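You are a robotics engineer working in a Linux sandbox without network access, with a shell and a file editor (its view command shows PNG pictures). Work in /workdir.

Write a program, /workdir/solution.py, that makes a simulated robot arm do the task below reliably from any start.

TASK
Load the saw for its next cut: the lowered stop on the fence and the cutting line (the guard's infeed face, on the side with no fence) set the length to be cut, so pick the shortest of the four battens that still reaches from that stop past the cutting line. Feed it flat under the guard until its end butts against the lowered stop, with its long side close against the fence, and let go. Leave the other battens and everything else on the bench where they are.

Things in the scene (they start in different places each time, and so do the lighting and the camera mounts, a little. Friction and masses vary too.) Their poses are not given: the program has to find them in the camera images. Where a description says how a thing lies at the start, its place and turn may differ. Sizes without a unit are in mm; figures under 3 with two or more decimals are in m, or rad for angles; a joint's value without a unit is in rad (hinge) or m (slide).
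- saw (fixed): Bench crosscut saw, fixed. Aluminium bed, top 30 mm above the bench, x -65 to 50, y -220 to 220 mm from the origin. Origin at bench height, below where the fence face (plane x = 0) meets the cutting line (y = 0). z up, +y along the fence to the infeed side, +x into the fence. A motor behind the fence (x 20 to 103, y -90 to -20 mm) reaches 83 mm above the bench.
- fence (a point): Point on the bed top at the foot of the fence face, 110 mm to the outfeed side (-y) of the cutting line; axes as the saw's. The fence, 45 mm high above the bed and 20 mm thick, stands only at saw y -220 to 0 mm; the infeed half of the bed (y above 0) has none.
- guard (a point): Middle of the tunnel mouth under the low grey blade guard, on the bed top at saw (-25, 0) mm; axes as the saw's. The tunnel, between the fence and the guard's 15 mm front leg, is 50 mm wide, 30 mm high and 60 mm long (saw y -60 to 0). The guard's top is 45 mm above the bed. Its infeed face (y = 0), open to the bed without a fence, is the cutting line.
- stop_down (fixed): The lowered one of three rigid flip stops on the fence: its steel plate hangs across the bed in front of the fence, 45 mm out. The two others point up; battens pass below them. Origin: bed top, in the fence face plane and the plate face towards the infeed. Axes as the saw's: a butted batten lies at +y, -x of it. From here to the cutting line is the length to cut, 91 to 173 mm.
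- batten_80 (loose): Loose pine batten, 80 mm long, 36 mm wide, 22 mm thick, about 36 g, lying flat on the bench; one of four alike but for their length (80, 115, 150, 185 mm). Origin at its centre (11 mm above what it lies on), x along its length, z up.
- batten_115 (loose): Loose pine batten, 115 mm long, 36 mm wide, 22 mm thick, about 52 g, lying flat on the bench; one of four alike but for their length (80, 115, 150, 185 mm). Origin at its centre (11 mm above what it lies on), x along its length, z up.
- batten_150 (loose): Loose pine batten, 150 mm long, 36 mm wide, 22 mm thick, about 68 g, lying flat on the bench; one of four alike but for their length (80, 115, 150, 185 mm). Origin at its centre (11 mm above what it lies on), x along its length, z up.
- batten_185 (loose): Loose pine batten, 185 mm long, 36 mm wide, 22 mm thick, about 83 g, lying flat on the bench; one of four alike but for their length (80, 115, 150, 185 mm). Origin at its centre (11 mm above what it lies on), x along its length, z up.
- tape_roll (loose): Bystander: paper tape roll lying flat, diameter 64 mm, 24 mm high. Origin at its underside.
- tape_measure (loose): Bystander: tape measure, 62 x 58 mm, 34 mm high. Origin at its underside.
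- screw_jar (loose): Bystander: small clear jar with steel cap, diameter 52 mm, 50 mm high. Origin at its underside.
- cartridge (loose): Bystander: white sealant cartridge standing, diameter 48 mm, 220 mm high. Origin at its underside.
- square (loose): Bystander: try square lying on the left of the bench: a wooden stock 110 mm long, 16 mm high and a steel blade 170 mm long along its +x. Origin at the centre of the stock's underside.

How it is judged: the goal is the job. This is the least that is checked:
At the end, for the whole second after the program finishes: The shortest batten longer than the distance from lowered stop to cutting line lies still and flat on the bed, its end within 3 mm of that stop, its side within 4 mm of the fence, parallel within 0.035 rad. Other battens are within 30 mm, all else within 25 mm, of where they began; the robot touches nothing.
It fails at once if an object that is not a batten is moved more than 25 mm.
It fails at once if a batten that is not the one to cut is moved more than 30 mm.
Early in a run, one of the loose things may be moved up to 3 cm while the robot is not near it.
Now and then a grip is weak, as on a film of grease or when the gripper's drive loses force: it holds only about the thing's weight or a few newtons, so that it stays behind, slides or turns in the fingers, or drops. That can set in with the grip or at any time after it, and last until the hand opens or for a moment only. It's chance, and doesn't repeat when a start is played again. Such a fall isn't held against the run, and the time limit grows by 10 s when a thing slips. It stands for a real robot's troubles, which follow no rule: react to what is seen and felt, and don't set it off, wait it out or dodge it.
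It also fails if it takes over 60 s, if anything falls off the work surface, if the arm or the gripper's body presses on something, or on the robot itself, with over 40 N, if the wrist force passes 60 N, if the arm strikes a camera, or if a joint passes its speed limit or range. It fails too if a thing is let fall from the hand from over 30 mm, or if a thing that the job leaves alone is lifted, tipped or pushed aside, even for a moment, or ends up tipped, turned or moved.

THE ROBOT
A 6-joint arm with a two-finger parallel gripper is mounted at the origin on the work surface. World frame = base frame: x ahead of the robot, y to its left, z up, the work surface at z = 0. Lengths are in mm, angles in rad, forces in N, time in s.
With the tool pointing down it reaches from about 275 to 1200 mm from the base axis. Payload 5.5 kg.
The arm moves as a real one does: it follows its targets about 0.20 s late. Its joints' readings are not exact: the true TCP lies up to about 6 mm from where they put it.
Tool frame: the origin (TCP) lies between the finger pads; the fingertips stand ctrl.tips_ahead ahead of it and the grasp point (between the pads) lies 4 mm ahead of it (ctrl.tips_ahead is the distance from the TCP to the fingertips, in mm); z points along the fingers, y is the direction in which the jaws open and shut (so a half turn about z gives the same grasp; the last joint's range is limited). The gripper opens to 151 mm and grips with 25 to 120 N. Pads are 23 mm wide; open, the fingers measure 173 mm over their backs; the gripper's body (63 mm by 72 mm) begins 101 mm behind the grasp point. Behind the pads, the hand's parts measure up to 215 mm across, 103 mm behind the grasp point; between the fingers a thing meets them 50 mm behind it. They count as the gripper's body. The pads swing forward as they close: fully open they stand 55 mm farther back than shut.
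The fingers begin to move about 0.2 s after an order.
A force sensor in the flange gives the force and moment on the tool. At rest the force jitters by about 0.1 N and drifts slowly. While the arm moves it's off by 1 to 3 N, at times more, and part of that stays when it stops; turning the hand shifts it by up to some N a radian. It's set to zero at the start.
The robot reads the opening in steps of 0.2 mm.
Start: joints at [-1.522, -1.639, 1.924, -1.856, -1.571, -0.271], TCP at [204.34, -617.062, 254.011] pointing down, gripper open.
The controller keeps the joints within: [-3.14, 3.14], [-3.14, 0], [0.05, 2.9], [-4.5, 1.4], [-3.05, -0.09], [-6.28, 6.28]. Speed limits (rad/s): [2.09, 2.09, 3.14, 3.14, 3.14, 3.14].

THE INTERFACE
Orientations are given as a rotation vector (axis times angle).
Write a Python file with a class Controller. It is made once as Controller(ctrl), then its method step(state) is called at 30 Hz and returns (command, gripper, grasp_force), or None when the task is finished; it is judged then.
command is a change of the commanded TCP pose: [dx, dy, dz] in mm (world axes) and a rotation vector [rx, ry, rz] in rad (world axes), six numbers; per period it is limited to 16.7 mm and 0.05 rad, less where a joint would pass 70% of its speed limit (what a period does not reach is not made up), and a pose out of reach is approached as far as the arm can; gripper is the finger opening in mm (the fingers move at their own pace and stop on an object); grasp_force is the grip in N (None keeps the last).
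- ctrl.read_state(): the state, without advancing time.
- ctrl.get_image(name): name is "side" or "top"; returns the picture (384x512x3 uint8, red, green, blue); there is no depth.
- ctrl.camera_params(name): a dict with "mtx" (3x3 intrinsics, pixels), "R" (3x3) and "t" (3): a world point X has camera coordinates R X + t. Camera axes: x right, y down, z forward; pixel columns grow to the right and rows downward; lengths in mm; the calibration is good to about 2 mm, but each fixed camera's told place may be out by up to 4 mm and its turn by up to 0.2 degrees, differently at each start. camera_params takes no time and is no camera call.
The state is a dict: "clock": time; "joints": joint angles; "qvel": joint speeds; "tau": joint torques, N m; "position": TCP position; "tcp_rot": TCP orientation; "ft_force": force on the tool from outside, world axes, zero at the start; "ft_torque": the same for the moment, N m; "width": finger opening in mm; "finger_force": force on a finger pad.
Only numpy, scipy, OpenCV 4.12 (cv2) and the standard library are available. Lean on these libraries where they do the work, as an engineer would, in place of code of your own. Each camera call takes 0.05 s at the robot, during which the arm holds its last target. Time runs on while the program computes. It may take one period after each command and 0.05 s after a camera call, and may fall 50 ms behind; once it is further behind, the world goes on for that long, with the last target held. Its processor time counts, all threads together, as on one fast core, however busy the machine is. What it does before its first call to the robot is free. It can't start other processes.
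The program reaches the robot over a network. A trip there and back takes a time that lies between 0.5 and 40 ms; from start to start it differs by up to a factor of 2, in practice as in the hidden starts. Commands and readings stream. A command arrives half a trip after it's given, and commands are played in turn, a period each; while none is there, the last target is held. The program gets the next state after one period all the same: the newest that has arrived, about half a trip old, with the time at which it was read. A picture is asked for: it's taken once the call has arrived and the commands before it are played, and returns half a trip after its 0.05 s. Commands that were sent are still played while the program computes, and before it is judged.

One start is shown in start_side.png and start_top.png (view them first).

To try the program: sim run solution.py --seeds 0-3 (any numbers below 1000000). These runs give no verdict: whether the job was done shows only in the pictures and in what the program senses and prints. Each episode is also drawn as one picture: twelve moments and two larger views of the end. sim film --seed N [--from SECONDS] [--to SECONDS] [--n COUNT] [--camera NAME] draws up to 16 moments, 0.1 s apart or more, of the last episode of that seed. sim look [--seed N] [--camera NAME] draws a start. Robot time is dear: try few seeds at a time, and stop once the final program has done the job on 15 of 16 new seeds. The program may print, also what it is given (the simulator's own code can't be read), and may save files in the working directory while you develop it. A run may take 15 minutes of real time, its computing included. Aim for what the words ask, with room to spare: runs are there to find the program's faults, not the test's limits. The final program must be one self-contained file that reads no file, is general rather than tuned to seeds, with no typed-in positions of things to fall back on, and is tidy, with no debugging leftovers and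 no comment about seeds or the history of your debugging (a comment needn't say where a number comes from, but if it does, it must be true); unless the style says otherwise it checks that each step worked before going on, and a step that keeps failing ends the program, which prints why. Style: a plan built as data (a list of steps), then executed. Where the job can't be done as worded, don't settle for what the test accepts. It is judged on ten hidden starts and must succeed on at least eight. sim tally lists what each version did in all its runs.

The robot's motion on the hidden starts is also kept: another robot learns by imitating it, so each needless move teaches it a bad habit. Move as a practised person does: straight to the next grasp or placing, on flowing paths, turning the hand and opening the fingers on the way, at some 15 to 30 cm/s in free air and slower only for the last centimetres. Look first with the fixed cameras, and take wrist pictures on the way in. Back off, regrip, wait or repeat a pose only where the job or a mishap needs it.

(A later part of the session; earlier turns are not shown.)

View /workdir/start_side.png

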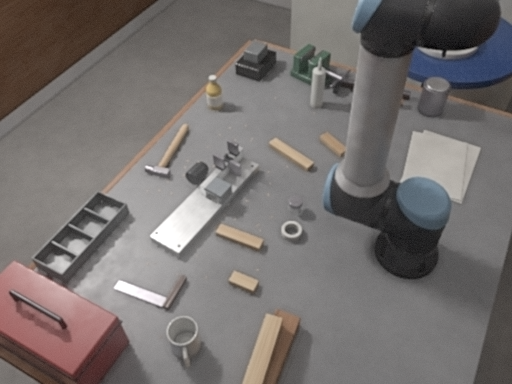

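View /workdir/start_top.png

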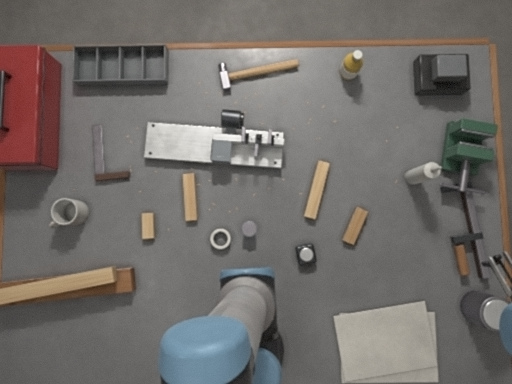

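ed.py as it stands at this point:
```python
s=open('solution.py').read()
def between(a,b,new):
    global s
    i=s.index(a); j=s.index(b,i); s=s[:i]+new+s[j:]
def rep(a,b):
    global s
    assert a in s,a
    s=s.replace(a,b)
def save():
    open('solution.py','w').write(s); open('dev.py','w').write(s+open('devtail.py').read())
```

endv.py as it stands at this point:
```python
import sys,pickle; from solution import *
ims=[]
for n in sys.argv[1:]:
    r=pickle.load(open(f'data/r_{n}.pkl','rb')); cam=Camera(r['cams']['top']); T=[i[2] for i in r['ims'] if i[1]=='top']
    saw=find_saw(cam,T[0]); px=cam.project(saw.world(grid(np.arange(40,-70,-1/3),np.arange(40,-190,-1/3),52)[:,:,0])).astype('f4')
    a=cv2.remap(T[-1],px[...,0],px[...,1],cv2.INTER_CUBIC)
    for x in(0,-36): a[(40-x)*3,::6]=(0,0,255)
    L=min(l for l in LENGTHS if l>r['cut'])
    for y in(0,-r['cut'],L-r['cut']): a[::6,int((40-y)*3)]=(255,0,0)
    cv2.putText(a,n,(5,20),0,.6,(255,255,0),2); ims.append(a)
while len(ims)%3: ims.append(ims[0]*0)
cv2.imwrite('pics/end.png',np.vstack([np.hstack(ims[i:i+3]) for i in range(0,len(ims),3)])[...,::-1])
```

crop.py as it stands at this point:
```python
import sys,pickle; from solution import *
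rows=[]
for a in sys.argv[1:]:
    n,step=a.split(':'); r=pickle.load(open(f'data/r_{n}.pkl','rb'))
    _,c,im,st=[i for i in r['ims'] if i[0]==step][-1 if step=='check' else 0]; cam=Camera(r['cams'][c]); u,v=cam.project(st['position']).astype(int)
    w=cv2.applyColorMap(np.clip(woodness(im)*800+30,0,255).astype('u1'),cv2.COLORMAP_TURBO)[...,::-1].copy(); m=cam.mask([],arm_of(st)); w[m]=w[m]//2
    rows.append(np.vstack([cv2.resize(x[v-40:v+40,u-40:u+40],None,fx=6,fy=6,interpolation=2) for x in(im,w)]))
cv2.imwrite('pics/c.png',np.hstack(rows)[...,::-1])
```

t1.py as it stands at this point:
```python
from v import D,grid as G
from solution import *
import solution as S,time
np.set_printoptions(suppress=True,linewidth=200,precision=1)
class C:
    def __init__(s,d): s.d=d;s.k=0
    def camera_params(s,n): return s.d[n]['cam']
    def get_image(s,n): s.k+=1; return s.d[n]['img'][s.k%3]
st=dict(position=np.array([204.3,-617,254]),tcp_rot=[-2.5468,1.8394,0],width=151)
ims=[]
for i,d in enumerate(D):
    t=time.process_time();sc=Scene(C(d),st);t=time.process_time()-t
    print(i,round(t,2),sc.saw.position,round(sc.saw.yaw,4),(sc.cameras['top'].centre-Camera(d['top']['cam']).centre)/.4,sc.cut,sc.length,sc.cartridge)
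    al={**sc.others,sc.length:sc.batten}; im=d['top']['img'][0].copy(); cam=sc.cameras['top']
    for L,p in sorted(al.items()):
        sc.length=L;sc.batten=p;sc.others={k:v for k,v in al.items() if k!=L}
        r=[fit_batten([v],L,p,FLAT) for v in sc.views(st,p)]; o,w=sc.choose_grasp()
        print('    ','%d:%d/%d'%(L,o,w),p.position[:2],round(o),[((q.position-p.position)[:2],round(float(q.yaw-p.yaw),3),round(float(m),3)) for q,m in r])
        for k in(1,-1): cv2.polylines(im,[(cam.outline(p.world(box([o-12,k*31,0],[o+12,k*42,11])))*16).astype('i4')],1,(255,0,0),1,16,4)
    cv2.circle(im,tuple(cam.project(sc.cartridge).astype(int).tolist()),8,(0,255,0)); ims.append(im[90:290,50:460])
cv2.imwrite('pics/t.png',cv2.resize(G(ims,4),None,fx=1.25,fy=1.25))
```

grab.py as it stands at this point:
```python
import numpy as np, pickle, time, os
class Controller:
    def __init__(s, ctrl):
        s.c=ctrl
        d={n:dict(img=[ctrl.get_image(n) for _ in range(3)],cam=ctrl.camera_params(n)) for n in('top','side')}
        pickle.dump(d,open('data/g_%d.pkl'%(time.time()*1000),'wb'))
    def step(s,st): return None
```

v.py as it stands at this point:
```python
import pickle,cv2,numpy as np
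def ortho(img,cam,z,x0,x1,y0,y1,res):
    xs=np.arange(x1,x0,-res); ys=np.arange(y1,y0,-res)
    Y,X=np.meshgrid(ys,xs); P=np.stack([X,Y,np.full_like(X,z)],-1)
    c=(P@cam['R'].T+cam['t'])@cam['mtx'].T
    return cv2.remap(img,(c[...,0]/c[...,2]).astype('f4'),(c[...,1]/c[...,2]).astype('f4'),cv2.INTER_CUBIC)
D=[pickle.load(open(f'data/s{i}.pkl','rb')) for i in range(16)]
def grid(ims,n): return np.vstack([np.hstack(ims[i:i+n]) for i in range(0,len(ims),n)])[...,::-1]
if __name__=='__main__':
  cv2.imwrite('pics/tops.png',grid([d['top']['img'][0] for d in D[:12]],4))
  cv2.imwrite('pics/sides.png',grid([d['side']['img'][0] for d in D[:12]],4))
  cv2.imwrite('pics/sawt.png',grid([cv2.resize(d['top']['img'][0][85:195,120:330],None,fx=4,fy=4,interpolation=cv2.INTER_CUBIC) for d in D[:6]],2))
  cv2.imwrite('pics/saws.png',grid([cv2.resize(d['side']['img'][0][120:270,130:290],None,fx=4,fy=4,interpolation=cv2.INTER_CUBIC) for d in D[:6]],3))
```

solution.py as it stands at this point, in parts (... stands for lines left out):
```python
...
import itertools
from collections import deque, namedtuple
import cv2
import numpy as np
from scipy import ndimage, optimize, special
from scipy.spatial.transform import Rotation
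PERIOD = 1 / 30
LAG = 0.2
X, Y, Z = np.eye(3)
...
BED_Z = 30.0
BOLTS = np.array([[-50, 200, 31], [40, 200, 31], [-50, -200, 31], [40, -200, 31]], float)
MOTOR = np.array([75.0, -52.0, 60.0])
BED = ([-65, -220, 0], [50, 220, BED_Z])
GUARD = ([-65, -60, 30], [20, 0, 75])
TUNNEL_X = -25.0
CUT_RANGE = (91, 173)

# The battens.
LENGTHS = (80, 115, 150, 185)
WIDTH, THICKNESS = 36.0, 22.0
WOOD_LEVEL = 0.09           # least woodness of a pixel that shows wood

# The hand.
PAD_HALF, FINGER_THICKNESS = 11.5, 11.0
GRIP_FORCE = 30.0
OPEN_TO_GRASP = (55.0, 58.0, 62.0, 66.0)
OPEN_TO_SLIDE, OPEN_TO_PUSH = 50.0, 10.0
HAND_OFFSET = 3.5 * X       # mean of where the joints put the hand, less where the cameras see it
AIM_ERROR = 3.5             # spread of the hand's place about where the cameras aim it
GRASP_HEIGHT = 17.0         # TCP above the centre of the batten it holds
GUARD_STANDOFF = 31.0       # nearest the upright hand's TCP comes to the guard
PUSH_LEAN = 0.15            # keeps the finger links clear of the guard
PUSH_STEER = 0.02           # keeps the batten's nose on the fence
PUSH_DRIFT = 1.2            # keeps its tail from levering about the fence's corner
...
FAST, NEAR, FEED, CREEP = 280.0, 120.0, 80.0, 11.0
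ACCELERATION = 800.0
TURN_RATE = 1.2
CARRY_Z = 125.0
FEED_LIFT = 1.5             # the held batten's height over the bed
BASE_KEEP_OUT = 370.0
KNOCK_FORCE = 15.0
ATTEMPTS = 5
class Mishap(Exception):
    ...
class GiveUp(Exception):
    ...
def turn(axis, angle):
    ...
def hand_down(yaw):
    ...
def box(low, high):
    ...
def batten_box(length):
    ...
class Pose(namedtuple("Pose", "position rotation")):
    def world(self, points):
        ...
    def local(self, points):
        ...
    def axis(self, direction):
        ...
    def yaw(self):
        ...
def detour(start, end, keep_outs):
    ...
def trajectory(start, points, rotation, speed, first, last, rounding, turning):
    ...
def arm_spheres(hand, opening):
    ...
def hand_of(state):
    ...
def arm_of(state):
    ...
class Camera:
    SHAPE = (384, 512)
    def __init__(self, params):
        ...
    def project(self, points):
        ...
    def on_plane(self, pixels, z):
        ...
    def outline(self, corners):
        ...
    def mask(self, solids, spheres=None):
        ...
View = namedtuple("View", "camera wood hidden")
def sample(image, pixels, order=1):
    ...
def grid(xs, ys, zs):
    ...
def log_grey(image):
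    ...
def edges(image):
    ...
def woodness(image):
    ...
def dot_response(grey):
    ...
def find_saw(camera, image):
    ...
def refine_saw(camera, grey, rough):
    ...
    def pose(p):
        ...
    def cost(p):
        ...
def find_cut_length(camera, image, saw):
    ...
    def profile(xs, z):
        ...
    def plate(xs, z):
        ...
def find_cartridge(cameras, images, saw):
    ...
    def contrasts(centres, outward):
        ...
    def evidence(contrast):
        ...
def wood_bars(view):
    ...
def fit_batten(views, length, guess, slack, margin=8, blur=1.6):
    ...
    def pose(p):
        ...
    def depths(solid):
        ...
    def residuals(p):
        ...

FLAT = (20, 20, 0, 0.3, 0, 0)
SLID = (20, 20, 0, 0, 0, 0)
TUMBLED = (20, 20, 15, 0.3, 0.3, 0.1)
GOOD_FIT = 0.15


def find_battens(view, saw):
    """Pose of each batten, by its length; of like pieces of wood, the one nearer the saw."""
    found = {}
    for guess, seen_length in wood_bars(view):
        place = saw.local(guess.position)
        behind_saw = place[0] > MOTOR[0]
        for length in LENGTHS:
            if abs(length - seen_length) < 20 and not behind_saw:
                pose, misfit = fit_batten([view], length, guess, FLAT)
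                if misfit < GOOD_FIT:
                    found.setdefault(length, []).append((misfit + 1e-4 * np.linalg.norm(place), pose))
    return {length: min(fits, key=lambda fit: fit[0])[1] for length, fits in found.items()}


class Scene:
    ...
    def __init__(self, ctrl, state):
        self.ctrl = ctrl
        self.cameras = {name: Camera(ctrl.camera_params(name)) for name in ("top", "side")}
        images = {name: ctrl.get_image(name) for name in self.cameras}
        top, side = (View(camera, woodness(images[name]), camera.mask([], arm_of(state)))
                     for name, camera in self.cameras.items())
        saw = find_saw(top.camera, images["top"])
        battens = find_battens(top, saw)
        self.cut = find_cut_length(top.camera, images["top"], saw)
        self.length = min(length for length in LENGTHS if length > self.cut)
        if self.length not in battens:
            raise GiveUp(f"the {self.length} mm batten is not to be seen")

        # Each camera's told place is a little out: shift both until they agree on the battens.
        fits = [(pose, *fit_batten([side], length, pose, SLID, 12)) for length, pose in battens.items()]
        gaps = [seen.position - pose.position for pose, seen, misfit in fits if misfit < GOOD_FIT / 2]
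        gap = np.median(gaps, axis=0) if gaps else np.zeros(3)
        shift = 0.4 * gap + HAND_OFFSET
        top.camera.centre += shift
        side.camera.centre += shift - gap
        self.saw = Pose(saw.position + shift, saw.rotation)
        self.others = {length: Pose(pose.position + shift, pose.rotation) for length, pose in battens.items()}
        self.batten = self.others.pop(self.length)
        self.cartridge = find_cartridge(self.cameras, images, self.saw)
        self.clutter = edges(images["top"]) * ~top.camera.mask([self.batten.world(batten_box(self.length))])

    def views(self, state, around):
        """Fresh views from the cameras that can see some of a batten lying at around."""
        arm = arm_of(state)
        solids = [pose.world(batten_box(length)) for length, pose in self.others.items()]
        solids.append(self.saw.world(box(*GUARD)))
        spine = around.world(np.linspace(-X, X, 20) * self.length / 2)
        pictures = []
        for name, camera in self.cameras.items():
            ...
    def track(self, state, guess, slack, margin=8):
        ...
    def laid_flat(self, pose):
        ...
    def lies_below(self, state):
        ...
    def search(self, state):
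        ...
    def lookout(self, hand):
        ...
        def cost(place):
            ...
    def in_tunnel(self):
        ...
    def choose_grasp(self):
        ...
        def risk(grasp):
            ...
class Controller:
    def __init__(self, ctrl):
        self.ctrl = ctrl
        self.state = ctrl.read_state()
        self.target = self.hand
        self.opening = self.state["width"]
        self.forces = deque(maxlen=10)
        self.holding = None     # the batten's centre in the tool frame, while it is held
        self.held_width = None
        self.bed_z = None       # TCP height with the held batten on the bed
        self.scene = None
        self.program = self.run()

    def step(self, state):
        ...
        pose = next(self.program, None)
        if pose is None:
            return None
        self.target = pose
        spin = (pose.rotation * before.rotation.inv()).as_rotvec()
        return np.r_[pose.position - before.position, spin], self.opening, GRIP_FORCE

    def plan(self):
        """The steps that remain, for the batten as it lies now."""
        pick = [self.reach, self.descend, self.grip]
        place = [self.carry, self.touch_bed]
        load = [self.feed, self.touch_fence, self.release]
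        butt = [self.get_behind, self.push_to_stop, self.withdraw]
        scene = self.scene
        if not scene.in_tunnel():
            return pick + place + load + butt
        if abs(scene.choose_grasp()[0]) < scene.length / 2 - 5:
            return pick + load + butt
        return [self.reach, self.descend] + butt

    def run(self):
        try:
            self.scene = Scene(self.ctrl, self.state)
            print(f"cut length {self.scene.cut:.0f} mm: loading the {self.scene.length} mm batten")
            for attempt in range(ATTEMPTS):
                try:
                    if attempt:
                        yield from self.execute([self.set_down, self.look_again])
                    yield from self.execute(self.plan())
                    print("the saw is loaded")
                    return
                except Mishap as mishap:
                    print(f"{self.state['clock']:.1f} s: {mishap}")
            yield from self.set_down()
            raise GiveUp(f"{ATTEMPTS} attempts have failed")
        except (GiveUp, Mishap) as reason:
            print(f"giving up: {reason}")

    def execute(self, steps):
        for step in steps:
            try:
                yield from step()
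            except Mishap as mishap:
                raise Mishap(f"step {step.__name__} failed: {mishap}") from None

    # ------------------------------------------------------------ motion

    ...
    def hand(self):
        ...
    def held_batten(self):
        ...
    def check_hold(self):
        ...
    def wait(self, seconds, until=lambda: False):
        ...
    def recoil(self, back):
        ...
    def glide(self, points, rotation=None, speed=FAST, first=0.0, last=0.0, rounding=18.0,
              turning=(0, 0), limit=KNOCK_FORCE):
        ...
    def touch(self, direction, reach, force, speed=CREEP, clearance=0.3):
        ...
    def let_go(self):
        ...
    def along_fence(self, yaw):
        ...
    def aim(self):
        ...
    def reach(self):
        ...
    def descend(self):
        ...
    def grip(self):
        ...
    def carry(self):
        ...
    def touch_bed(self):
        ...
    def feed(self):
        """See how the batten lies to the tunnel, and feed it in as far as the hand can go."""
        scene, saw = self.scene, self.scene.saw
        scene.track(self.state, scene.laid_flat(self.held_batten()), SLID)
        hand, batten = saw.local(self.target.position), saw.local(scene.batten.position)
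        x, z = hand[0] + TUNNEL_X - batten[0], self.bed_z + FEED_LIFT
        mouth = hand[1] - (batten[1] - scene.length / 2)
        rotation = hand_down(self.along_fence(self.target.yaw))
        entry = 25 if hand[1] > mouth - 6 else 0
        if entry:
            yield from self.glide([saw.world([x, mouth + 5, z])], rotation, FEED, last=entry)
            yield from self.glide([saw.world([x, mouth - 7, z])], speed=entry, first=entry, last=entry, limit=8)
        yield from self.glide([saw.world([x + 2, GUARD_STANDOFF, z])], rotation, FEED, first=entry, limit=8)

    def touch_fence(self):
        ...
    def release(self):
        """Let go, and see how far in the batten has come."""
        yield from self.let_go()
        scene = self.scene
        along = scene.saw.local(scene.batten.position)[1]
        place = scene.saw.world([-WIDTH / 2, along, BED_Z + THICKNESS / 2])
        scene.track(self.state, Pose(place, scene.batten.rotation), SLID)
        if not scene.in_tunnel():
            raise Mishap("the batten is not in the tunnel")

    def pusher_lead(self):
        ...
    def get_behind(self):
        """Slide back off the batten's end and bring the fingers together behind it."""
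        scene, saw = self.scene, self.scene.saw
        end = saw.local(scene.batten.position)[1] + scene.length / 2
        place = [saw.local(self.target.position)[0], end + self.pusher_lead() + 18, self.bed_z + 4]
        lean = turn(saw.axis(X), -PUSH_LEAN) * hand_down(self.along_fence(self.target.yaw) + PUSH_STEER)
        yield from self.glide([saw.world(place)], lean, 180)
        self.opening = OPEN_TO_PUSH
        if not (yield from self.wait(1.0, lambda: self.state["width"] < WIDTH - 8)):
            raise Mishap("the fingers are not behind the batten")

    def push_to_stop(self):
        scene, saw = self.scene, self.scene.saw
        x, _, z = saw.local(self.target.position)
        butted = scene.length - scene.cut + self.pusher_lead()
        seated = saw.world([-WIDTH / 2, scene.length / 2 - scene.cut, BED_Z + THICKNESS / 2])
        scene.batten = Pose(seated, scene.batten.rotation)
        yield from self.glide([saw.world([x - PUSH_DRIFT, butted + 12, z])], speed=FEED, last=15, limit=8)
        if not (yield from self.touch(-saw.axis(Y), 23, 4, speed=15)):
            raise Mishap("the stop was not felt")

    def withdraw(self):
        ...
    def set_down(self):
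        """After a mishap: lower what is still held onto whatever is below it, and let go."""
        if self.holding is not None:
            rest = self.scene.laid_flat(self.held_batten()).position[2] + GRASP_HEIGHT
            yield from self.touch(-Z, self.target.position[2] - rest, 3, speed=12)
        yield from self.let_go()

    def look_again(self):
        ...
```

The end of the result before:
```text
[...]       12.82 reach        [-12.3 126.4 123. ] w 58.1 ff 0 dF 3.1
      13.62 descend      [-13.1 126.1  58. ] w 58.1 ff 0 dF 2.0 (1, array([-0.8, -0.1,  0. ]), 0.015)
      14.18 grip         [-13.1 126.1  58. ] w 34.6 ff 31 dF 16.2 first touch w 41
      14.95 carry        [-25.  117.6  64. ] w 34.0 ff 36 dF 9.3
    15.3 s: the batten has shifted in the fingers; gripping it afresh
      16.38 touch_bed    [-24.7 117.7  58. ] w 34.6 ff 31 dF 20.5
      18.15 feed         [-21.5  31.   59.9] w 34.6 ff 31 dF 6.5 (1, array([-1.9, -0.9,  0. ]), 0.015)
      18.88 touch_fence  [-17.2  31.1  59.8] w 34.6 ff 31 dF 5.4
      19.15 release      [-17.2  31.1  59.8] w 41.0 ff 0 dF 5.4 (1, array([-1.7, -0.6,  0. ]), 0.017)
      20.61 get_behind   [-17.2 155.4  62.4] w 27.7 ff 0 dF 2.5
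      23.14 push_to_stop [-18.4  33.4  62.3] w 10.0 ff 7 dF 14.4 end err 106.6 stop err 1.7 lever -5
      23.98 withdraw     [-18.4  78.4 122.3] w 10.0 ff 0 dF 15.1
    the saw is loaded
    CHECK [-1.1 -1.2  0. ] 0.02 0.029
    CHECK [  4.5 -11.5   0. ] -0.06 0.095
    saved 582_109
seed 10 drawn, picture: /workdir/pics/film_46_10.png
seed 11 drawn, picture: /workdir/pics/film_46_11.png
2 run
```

```bash
cd /workdir; python3 - <<'E'
from ed import *
between('    def plan(self):','    def execute','''    def plan(self):
        """The steps that remain, for the batten as it lies now."""
        pick = [self.reach, self.descend, self.grip]
        place = [self.carry, self.touch_bed]
        load = [self.feed, self.touch_fence, self.release]
        butt = [self.get_behind, self.push_to_stop, self.withdraw]
        if self.fence_x is not None:
            return butt
        if self.scene.in_tunnel():
            return pick + load + butt
        return pick + place + load + butt

    def recovery(self):
        """The steps after a mishap that lead back to a known state."""
        return [self.set_down] if self.fence_x is not None else [self.set_down, self.look_again]

    def run(self):
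        try:
            self.scene = Scene(self.ctrl, self.state)
            print(f"cut length {self.scene.cut:.0f} mm: loading the {self.scene.length} mm batten")
            for attempt in range(ATTEMPTS):
                try:
                    if attempt:
                        yield from self.execute(self.recovery())
                    yield from self.execute(self.plan())
                    print("the saw is loaded")
                    return
                except Mishap as mishap:
                    print(f"{self.state['clock']:.1f} s: {mishap}")
            yield from self.set_down()
            raise GiveUp(f"{ATTEMPTS} attempts have failed")
        except (GiveUp, Mishap) as reason:
            print(f"giving up: {reason}")

''')
rep("        self.scene = None\n","        self.fence_x = None     # the TCP's saw x in line with the batten, once that lies at the fence\n        self.scene = None\n")
rep('''not in the tunnel")
''','''not in the tunnel")
        self.fence_x = scene.saw.local(self.target.position)[0]
''')
rep('''        place = [saw.local(self.target.position)[0], end + self.pusher_lead() + 18, self.bed_z + 4]
''','''        behind = max(end + self.pusher_lead(), saw.local(self.target.position)[1]) + 18
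''')
rep("saw.world(place)], lean","saw.world([self.fence_x, behind, self.bed_z + 4])], lean")
between("        seated = saw.world","        yield from self.glide([saw.world([x - PUSH","")
rep('''and let go."""
''','''and let go."""
        yield from self.recoil(np.zeros(3))
''')
rep('"""After a mishap: lower','"""Halt, lower')
between("        shift = 0.4 * gap","        self.cartridge = find",'''        side.camera.centre -= gap
        self.saw, self.batten, self.others = saw, battens.pop(self.length), battens
''')
rep('''batten_box(self.length))])

''','''batten_box(self.length))])
        self.shift(0.4 * gap + HAND_OFFSET)

    def shift(self, delta):
        """Move the cameras and all they have seen, to match the arm's own idea of where it is."""
        poses = (self.saw, self.batten, *self.others.values())
        for point in (self.cartridge, *(c.centre for c in self.cameras.values()), *(p.position for p in poses)):
            point += delta

''')
rep("shift both until they agree on the battens.","make them agree on the battens.")
rep('''        hand, batten = saw.local(self.target.position), saw.local(scene.batten.position)
        x, z = hand[0] + TUNNEL_X - batten[0], self.bed_z + FEED_LIFT
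''','''        across = saw.axis(X)    # the jaws centre the batten, so any offset this way is the cameras'
        scene.shift(across * ((self.target.position - scene.batten.position) @ across))
        hand, batten = saw.local(self.target.position), saw.local(scene.batten.position)
        x, z = TUNNEL_X, self.bed_z + FEED_LIFT
''')
i=s.index('FLAT = (') if 0 else 0
import ed
blk=ed.s[ed.s.index('FLAT = ('):ed.s.index('def find_battens')]
rep(blk,'')
rep("shows wood\n","""shows wood
GOOD_FIT = 0.15             # greatest misfit of a batten in plain view

# How far a guess at a batten's pose may be off, in x, y, z, yaw, pitch and roll.
SLID = (20, 20, 0, 0, 0, 0)
FLAT = (20, 20, 0, 0.3, 0, 0)
TUMBLED = (20, 20, 15, 0.3, 0.3, 0.1)
""")
save()
a=open('inj_a.py').read(); open('inj_a.py','w').write(open('dev.py').read()+a[a.index('\nDev=Controller'):])
E
F='withdraw|get_behind|printed|drawn|reach|carry  '; sim run inj_a.py --seeds 4 | grep -vE "$F";  sim run dev.py --seeds 20-27 >o.txt; grep -vE "$F" o.txt; python3 endv.py $(awk '/saved/{print $2}' o.txt)
```

View /workdir/pics/end.png

```text
seed 4: ran (22.77 s, 0.35 s of it while the program computed)
  peaks (forces smoothed over 0.04 s; joint_speed as a share of its limit): {'wrist_N': 12.91, 'joint_speed': 0.31}
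    cut length 98 mm: loading the 115 mm batten
      3.13 descend      [-269.5 -360.5   28. ] w 66.1 ff 0 dF 1.8 (1, array([1.2, 1.1, 0. ]), 0.021)
      3.70 grip         [-269.5 -360.5   28. ] w 34.6 ff 31 dF 22.0 first touch w 35
      7.63 touch_bed    [-24.9  82.   60.6] w 34.6 ff 32 dF 15.1
      8.96 feed         [-23.   31.   60.6] w 34.6 ff 30 dF 15.8 (1, array([-6. , -5.4,  0. ]), 0.041) (1, array([ 0.4, -1. ,  0. ]), 0.035)
      8.96 touch_fence  [-23.   31.   60.6] w 34.6 ff 30 dF 0.0
    9.0 s: step touch_fence failed: injected
      9.62 set_down     [-23.5  38.5  59.5] w 41.0 ff 0 dF 12.9
      10.49 look_again   [-23.5  38.5 115. ] w 50.1 ff 0 dF 1.8 (1, array([-3.1, -5.7,  0. ]), 0.033)
      11.29 descend      [-25.6  33.6  58. ] w 66.1 ff 0 dF 1.5 (1, array([0.1, 0.4, 0. ]), 0.038)
      11.86 grip         [-25.6  33.6  58. ] w 34.8 ff 31 dF 18.1 first touch w 36
      12.12 feed         [-23.   31.   60.1] w 34.8 ff 30 dF 8.8 (1, array([-1.9,  0.5,  0. ]), 0.041)
      12.56 touch_fence  [-22.2  31.1  59.8] w 34.8 ff 30 dF 7.5
      12.82 release      [-22.2  31.1  59.8] w 41.1 ff 0 dF 7.8 (1, array([-4.8, -0.3,  0. ]), 0.035)
      15.06 push_to_stop [-23.3  51.4  62.6] w 10.0 ff 0 dF 1.4 end err 1.0 stop err 19.8 lever 21
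    15.1 s: step push_to_stop failed: injected
      15.56 set_down     [-23.   67.4  62.6] w 43.0 ff 0 dF 2.5
      18.69 push_to_stop [-23.3  32.8  62.6] w 10.0 ff 7 dF 13.5 end err -42.9 stop err 1.2 lever -0
    the saw is loaded
    CHECK [-0.4 -0.9  0. ] 0.021 0.046
    saved 710_-6
1 run
seed 20: ran (21.69 s, 2.23 s of it while the program computed)
  peaks (forces smoothed over 0.04 s; joint_speed as a share of its limit): {'wrist_N': 9.27, 'joint_speed': 0.3}
    cut length 88 mm: loading the 115 mm batten
      3.78 descend      [-766.1  799.1   28. ] w 66.1 ff 0 dF 1.3 (1, array([ 1.9, -0.9,  0. ]), 0.023)
      4.35 grip         [-766.1  799.1   28. ] w 34.6 ff 31 dF 19.0 first touch w 35
    10.5 s: the batten has shifted in the fingers; gripping it afresh
      11.48 touch_bed    [-25.1  83.   58. ] w 21.3 ff 0 dF 1.1
    11.5 s: step touch_bed failed: the fingers closed to 21 mm
      11.98 set_down     [-25.1  83.   58. ] w 38.2 ff 0 dF 0.8
      13.97 look_again   [-25.1  83.  200. ] w 50.1 ff 0 dF 1.9 (2, array([-1.1, -1.8, -3. ]), 0.082) (2, array([-1.8,  8. ,  4.4]), 0.147) (2, array([  3.3,  -6.1, -13.8]), 0.053)
    14.0 s: step look_again failed: the batten is not to be found
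      14.62 set_down     [-25.   82.9 198.2] w 50.1 ff 0 dF 0.6
      15.28 look_again   [-25.   82.9 200. ] w 50.1 ff 0 dF 1.1 (2, array([-1.2, -1.4, -2.4]), 0.082) (2, array([-1.4,  8. ,  4.2]), 0.144) (2, array([  2.6,  -6.4, -13.9]), 0.048)
    15.3 s: step look_again failed: the batten is not to be found
      15.92 set_down     [-25.   82.9 199.6] w 50.1 ff 0 dF 0.8
      16.52 look_again   [-25.   82.9 200. ] w 50.1 ff 0 dF 0.8 (2, array([-0.9, -1.8, -2.8]), 0.083) (2, array([-1.6,  8.1,  4.3]), 0.148) (2, array([  3.4,  -6.1, -13.8]), 0.055)
    16.5 s: step look_again failed: the batten is not to be found
      17.15 set_down     [-25.   82.9 199.9] w 50.1 ff 0 dF 0.4
      17.72 look_again   [-25.   82.9 200. ] w 50.1 ff 0 dF 1.1 (2, array([-1.2, -1.8, -2.9]), 0.083) (2, array([-1.5,  8.2,  4.4]), 0.148) (2, array([  3.5,  -6.1, -13.9]), 0.055)
    17.7 s: step look_again failed: the batten is not to be found
    giving up: 5 attempts have failed
    CHECK [0. 0. 0.] 0.0 inf
    CHECK [0. 0. 0.] 0.0 inf
    saved -329_-879
seed 21: ran (1.56 s, 0.12 s of it while the program computed)
  peaks (forces smoothed over 0.04 s; joint_speed as a share of its limit): {'wrist_N': 0.04, 'joint_speed': 0.0}
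    giving up: the 185 mm batten is not to be seen
    saved fail
seed 22: ran (1.57 s, 0.13 s of it while the program computed)
  peaks (forces smoothed over 0.04 s; joint_speed as a share of its limit): {'wrist_N': 0.04, 'joint_speed': 0.0}
    giving up: the 115 mm batten is not to be seen
    saved fail
seed 23: ran (18.58 s, 0.39 s of it while the program computed)
  peaks (forces smoothed over 0.04 s; joint_speed as a share of its limit): {'wrist_N': 14.06, 'joint_speed': 0.35}
    cut length 164 mm: loading the 185 mm batten
      3.48 descend      [-206.8 -299.5   28. ] w 55.0 ff 0 dF 1.7 (2, array([ 2.1, -0. ,  0. ]), 0.022)
      4.04 grip         [-206.8 -299.5   28. ] w 34.6 ff 31 dF 21.6 first touch w 39
      7.81 touch_bed    [-25.1 117.3  60.5] w 34.6 ff 32 dF 17.9
      9.59 feed         [-23.   31.   60.5] w 34.6 ff 30 dF 19.1 (1, array([-4.8, -4.8,  0. ]), 0.061)
      10.19 touch_fence  [-20.3  31.2  60.3] w 34.6 ff 31 dF 8.3
      10.46 release      [-20.3  31.2  60.3] w 39.7 ff 0 dF 8.4 (1, array([-4.1, -5.4,  0. ]), 0.051)
      14.47 push_to_stop [-21.5  36.5  62.9] w 10.0 ff 7 dF 14.7 end err 6.3 stop err 0.8 lever -14
    the saw is loaded
    CHECK [-0.1 -5.   0. ] 0.018 0.02
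    CHECK [  9.2 -15.5   0. ] -0.034 0.051
    saved 702_-53
seed 24: ran (17.72 s, 0.31 s of it while the program computed)
  peaks (forces smoothed over 0.04 s; joint_speed as a share of its limit): {'wrist_N': 16.19, 'joint_speed': 0.35}
    cut length 96 mm: loading the 115 mm batten
      3.42 descend      [-184.6 -366.6   28. ] w 66.1 ff 0 dF 2.3 (2, array([ 0.5, -0.3,  0. ]), 0.014)
      3.99 grip         [-184.6 -366.6   28. ] w 34.6 ff 31 dF 21.2 first touch w 36
      7.86 touch_bed    [-25.   82.3  60.2] w 34.6 ff 33 dF 20.6
      9.17 feed         [-23.   31.   60.2] w 34.6 ff 30 dF 21.3 (1, array([-1.3, -2.4,  0. ]), 0.027)
      9.97 touch_fence  [-17.9  31.   60.2] w 34.6 ff 31 dF 6.8
      10.23 release      [-17.9  31.   60.2] w 39.7 ff 0 dF 7.2 (1, array([-0.3, -3.1,  0. ]), 0.027)
      13.64 push_to_stop [-19.1  34.4  62.7] w 10.0 ff 7 dF 15.1 end err -3.7 stop err 0.7 lever -3
    the saw is loaded
    CHECK [ 0.1 -0.1  0. ] 0.034 0.037
    saved 677_21
seed 25: ran (26.98 s, 1.29 s of it while the program computed)
  peaks (forces smoothed over 0.04 s; joint_speed as a share of its limit): {'wrist_N': 15.66, 'joint_speed': 0.4}
    cut length 133 mm: loading the 150 mm batten
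      3.00 descend      [-223.6 -266.    28. ] w 66.1 ff 0 dF 2.0 (1, array([-0.9, -0.5,  0. ]), 0.015)
      3.57 grip         [-223.6 -266.    28. ] w 34.8 ff 30 dF 22.3 first touch w 35
      7.20 touch_bed    [-25.   99.6  60.5] w 34.6 ff 32 dF 16.1
      7.20 feed         [-25.   99.6  60.5] w 34.6 ff 32 dF 0.0 (1, array([0., 0., 0.]), inf) (1, array([0., 0., 0.]), inf)
    7.2 s: step feed failed: the batten is not seen where it should be
      7.84 set_down     [-24.5  99.5  59.2] w 41.0 ff 0 dF 15.9
      10.57 look_again   [100.  -46.8 200. ] w 50.1 ff 0 dF 2.2 (2, array([-20.6,  32.3,  19.6]), 0.071) (2, array([-0. ,  0.2, -0.1]), 0.074) (2, array([13.2, -3.2,  0. ]), 0.157)
      12.27 descend      [-28.1  92.8 123. ] w 55.0 ff 0 dF 0.0 (1, array([0., 0., 0.]), inf) (1, array([0., 0., 0.]), inf)
    12.3 s: step descend failed: the batten is not seen where it should be
      12.40 set_down     [-24.9  89.6 139.8] w 55.0 ff 0 dF 2.0
      14.37 look_again   [ 99.6 -56.7 200. ] w 55.0 ff 0 dF 3.9 (2, array([-17.4,  24.9,  14.8]), 0.093) (2, array([-0.4,  0.6,  0.7]), 0.093) (2, array([11.4, -3.2,  0. ]), 0.163)
      16.02 descend      [-28.   92.9 123. ] w 55.0 ff 0 dF 0.0 (1, array([0., 0., 0.]), inf) (1, array([0., 0., 0.]), inf)
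    16.0 s: step descend failed: the batten is not seen where it should be
      16.16 set_down     [-24.7  89.4 140.3] w 55.0 ff 0 dF 1.6
      18.12 look_again   [ 99.8 -56.9 200. ] w 55.0 ff 0 dF 3.6 (2, array([-17.9,  26.1,  15.3]), 0.09) (2, array([-0.3,  0.7,  0.4]), 0.09) (2, array([11.6, -3.4,  0. ]), 0.163)
      19.81 descend      [-27.9  93.  123. ] w 55.0 ff 0 dF 0.0 (1, array([0., 0., 0.]), inf) (1, array([0., 0., 0.]), inf)
    19.8 s: step descend failed: the batten is not seen where it should be
      19.94 set_down     [-24.6  89.4 140.3] w 55.0 ff 0 dF 1.8
      21.91 look_again   [ 99.9 -56.9 200. ] w 55.0 ff 0 dF 3.3 (2, array([-18.6,  25.9,  15.6]), 0.091) (2, array([-0.3,  0.9,  0.4]), 0.09) (2, array([11.6, -3.1,  0. ]), 0.165)
      23.60 descend      [-28.  93. 123.] w 55.0 ff 0 dF 0.0 (1, array([0., 0., 0.]), inf) (1, array([0., 0., 0.]), inf)
    23.6 s: step descend failed: the batten is not seen where it should be
    giving up: 5 attempts have failed
    CHECK [-9.8 67.4  0. ] -0.009 0.177
    CHECK [0. 0. 0.] 0.0 inf
    saved 668_-91
seed 26: ran (19.92 s, 0.25 s of it while the program computed)
  peaks (forces smoothed over 0.04 s; joint_speed as a share of its limit): {'wrist_N': 16.3, 'joint_speed': 0.37}
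    cut length 166 mm: loading the 185 mm batten
      4.97 descend      [-133.9  311.9   28. ] w 66.1 ff 0 dF 2.4 (2, array([-1.7, -0.5,  0. ]), 0.014)
      5.53 grip         [-133.9  311.9   28. ] w 34.6 ff 31 dF 22.1 first touch w 40
      8.67 touch_bed    [-25.  117.1  60.1] w 34.6 ff 33 dF 21.6
      10.42 feed         [-23.   31.   60.1] w 34.6 ff 30 dF 22.0 (1, array([-1.9,  1.5,  0. ]), 0.025)
      11.28 touch_fence  [-17.3  31.1  60. ] w 34.6 ff 31 dF 8.8
      11.55 release      [-17.3  31.1  60. ] w 39.7 ff 0 dF 8.5 (1, array([-0.3,  0.7,  0. ]), 0.02)
      15.76 push_to_stop [-18.5  33.4  62.6] w 10.0 ff 9 dF 19.6 end err -3.5 stop err -0.2 lever -5
    the saw is loaded
    CHECK [-0.4 -2.7  0. ] -0.003 0.019
    CHECK [  9.5 -23.    0. ] -0.061 0.062
    saved 597_-83
seed 27: ran (1.61 s, 0.17 s of it while the program computed)
  peaks (forces smoothed over 0.04 s; joint_speed as a share of its limit): {'wrist_N': 0.04, 'joint_speed': 0.0}
    giving up: the 185 mm batten is not to be seen
    saved fail
8 run
Traceback (most recent call last):
  File "/workdir/endv.py", line 8, in <module>
    L=min(l for l in LENGTHS if l>r['cut'])
  File "/workdir/endv.py", line 8, in <genexpr>
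    L=min(l for l in LENGTHS if l>r['cut'])
                                ^^^^^^^^^^
TypeError: '>' not supported between instances of 'int' and 'NoneType'
```

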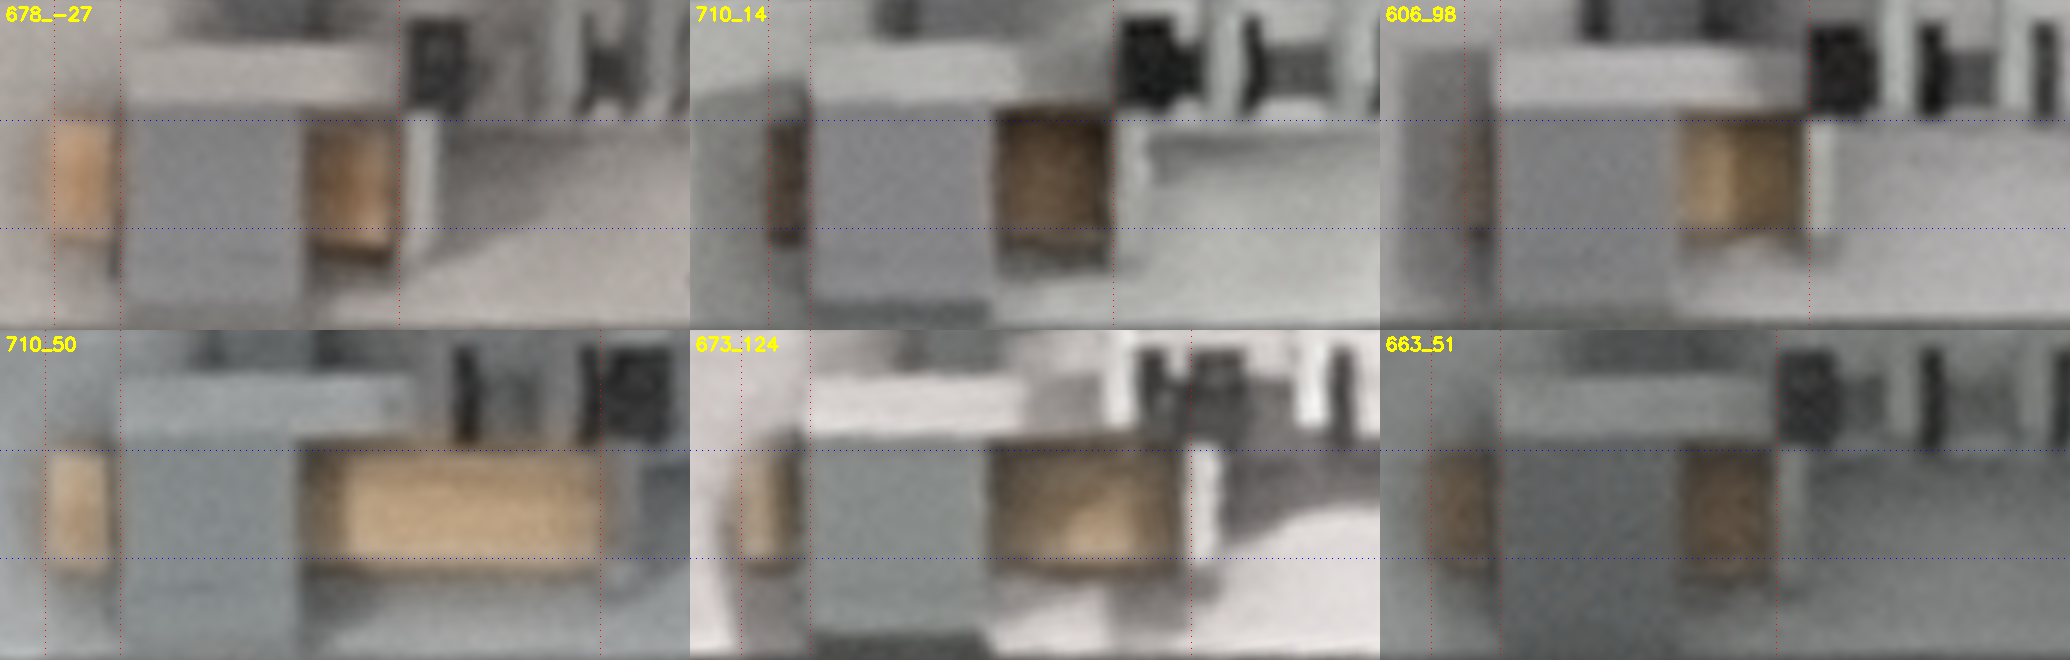

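```bash
cd /workdir; sed -i 's/range(3)/range(2)/; s/%(time.time()\*1000)/%(time.time()*1e6)/' grab.py; sim run grab.py --seeds 20-67 | tail -1; cd data; i=16; for f in $(ls g_*); do mv $f s$i.pkl; i=$((i+1)); done; echo $i; cd ..; sed -i 's/for i in range(16)/for i in range(64)/' v.py
cat > t4.py <<'E'
from v import D,grid as G
from solution import *
np.set_printoptions(suppress=True,linewidth=200,precision=1)
ims=[]
for i,d in enumerate(D):
    cam=Camera(d['top']['cam']); im=d['top']['img'][0]
    try: saw=find_saw(cam,im)
    except GiveUp: saw=Pose(np.zeros(3),turn(Z,3.))
    v=View(cam,woodness(im),cam.mask([])); b=find_battens(v,Pose(np.array([600.,0,0]),turn(Z,0.)))
    ok=abs(saw.yaw)<.2 and 480<saw.position[0]<750; okb=len(b)==4 and all(200<p.position[0]<620 and abs(p.position[1])<520 for p in b.values())
    if not(ok and okb):
        print(i,saw.position,round(saw.yaw,2),okb,sorted(b)); a=im.copy(); cv2.putText(a,str(i),(5,20),0,.7,(255,255,0),2); ims.append(a)
while len(ims)%4: ims.append(ims[0]*0)
if ims: cv2.imwrite('pics/t.png',G(ims[:16],4))
E
python3 t4.py; python3 crop.py 668_-91:feed 668_-91:check
```

View /workdir/pics/t.png

View /workdir/pics/c.png

```text
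48 run
64
17 [-334.9 -879.8    0. ] -1.61 True [80, 115, 150, 185]
18 [658.7 -93.8   0. ] -3.11 True [80, 115, 150, 185]
19 [609.9  95.7   0. ] 3.04 True [80, 115, 150, 185]
23 [650.3  21.5  -0. ] 3.1 True [80, 115, 150, 185]
28 [675.1  98.    0. ] 3.08 True [80, 115, 150, 185]
30 [617.  97.   0.] -3.1 True [80, 115, 150, 185]
31 [670.8  89.2   0. ] -3.04 True [80, 115, 150, 185]
32 [687.8  53.6   0. ] 3.12 True [80, 115, 150, 185]
37 [629.7  97.2   0. ] -3.06 True [80, 115, 150, 185]
38 [636.8 -44.6   0. ] -3.09 True [80, 115, 150, 185]
45 [641.2 -48.3   0. ] -3.12 True [80, 115, 150, 185]
51 [ -187.5 -1008.9     0. ] -0.08 True [80, 115, 150, 185]
57 [ -123.9 -1003.1     0. ] 0.03 True [80, 115, 150, 185]
59 [658.2  41.    0. ] -3.14 True [80, 115, 150, 185]
62 [638.1 -72.4   0. ] -3.11 True [80, 115, 150, 185]
```

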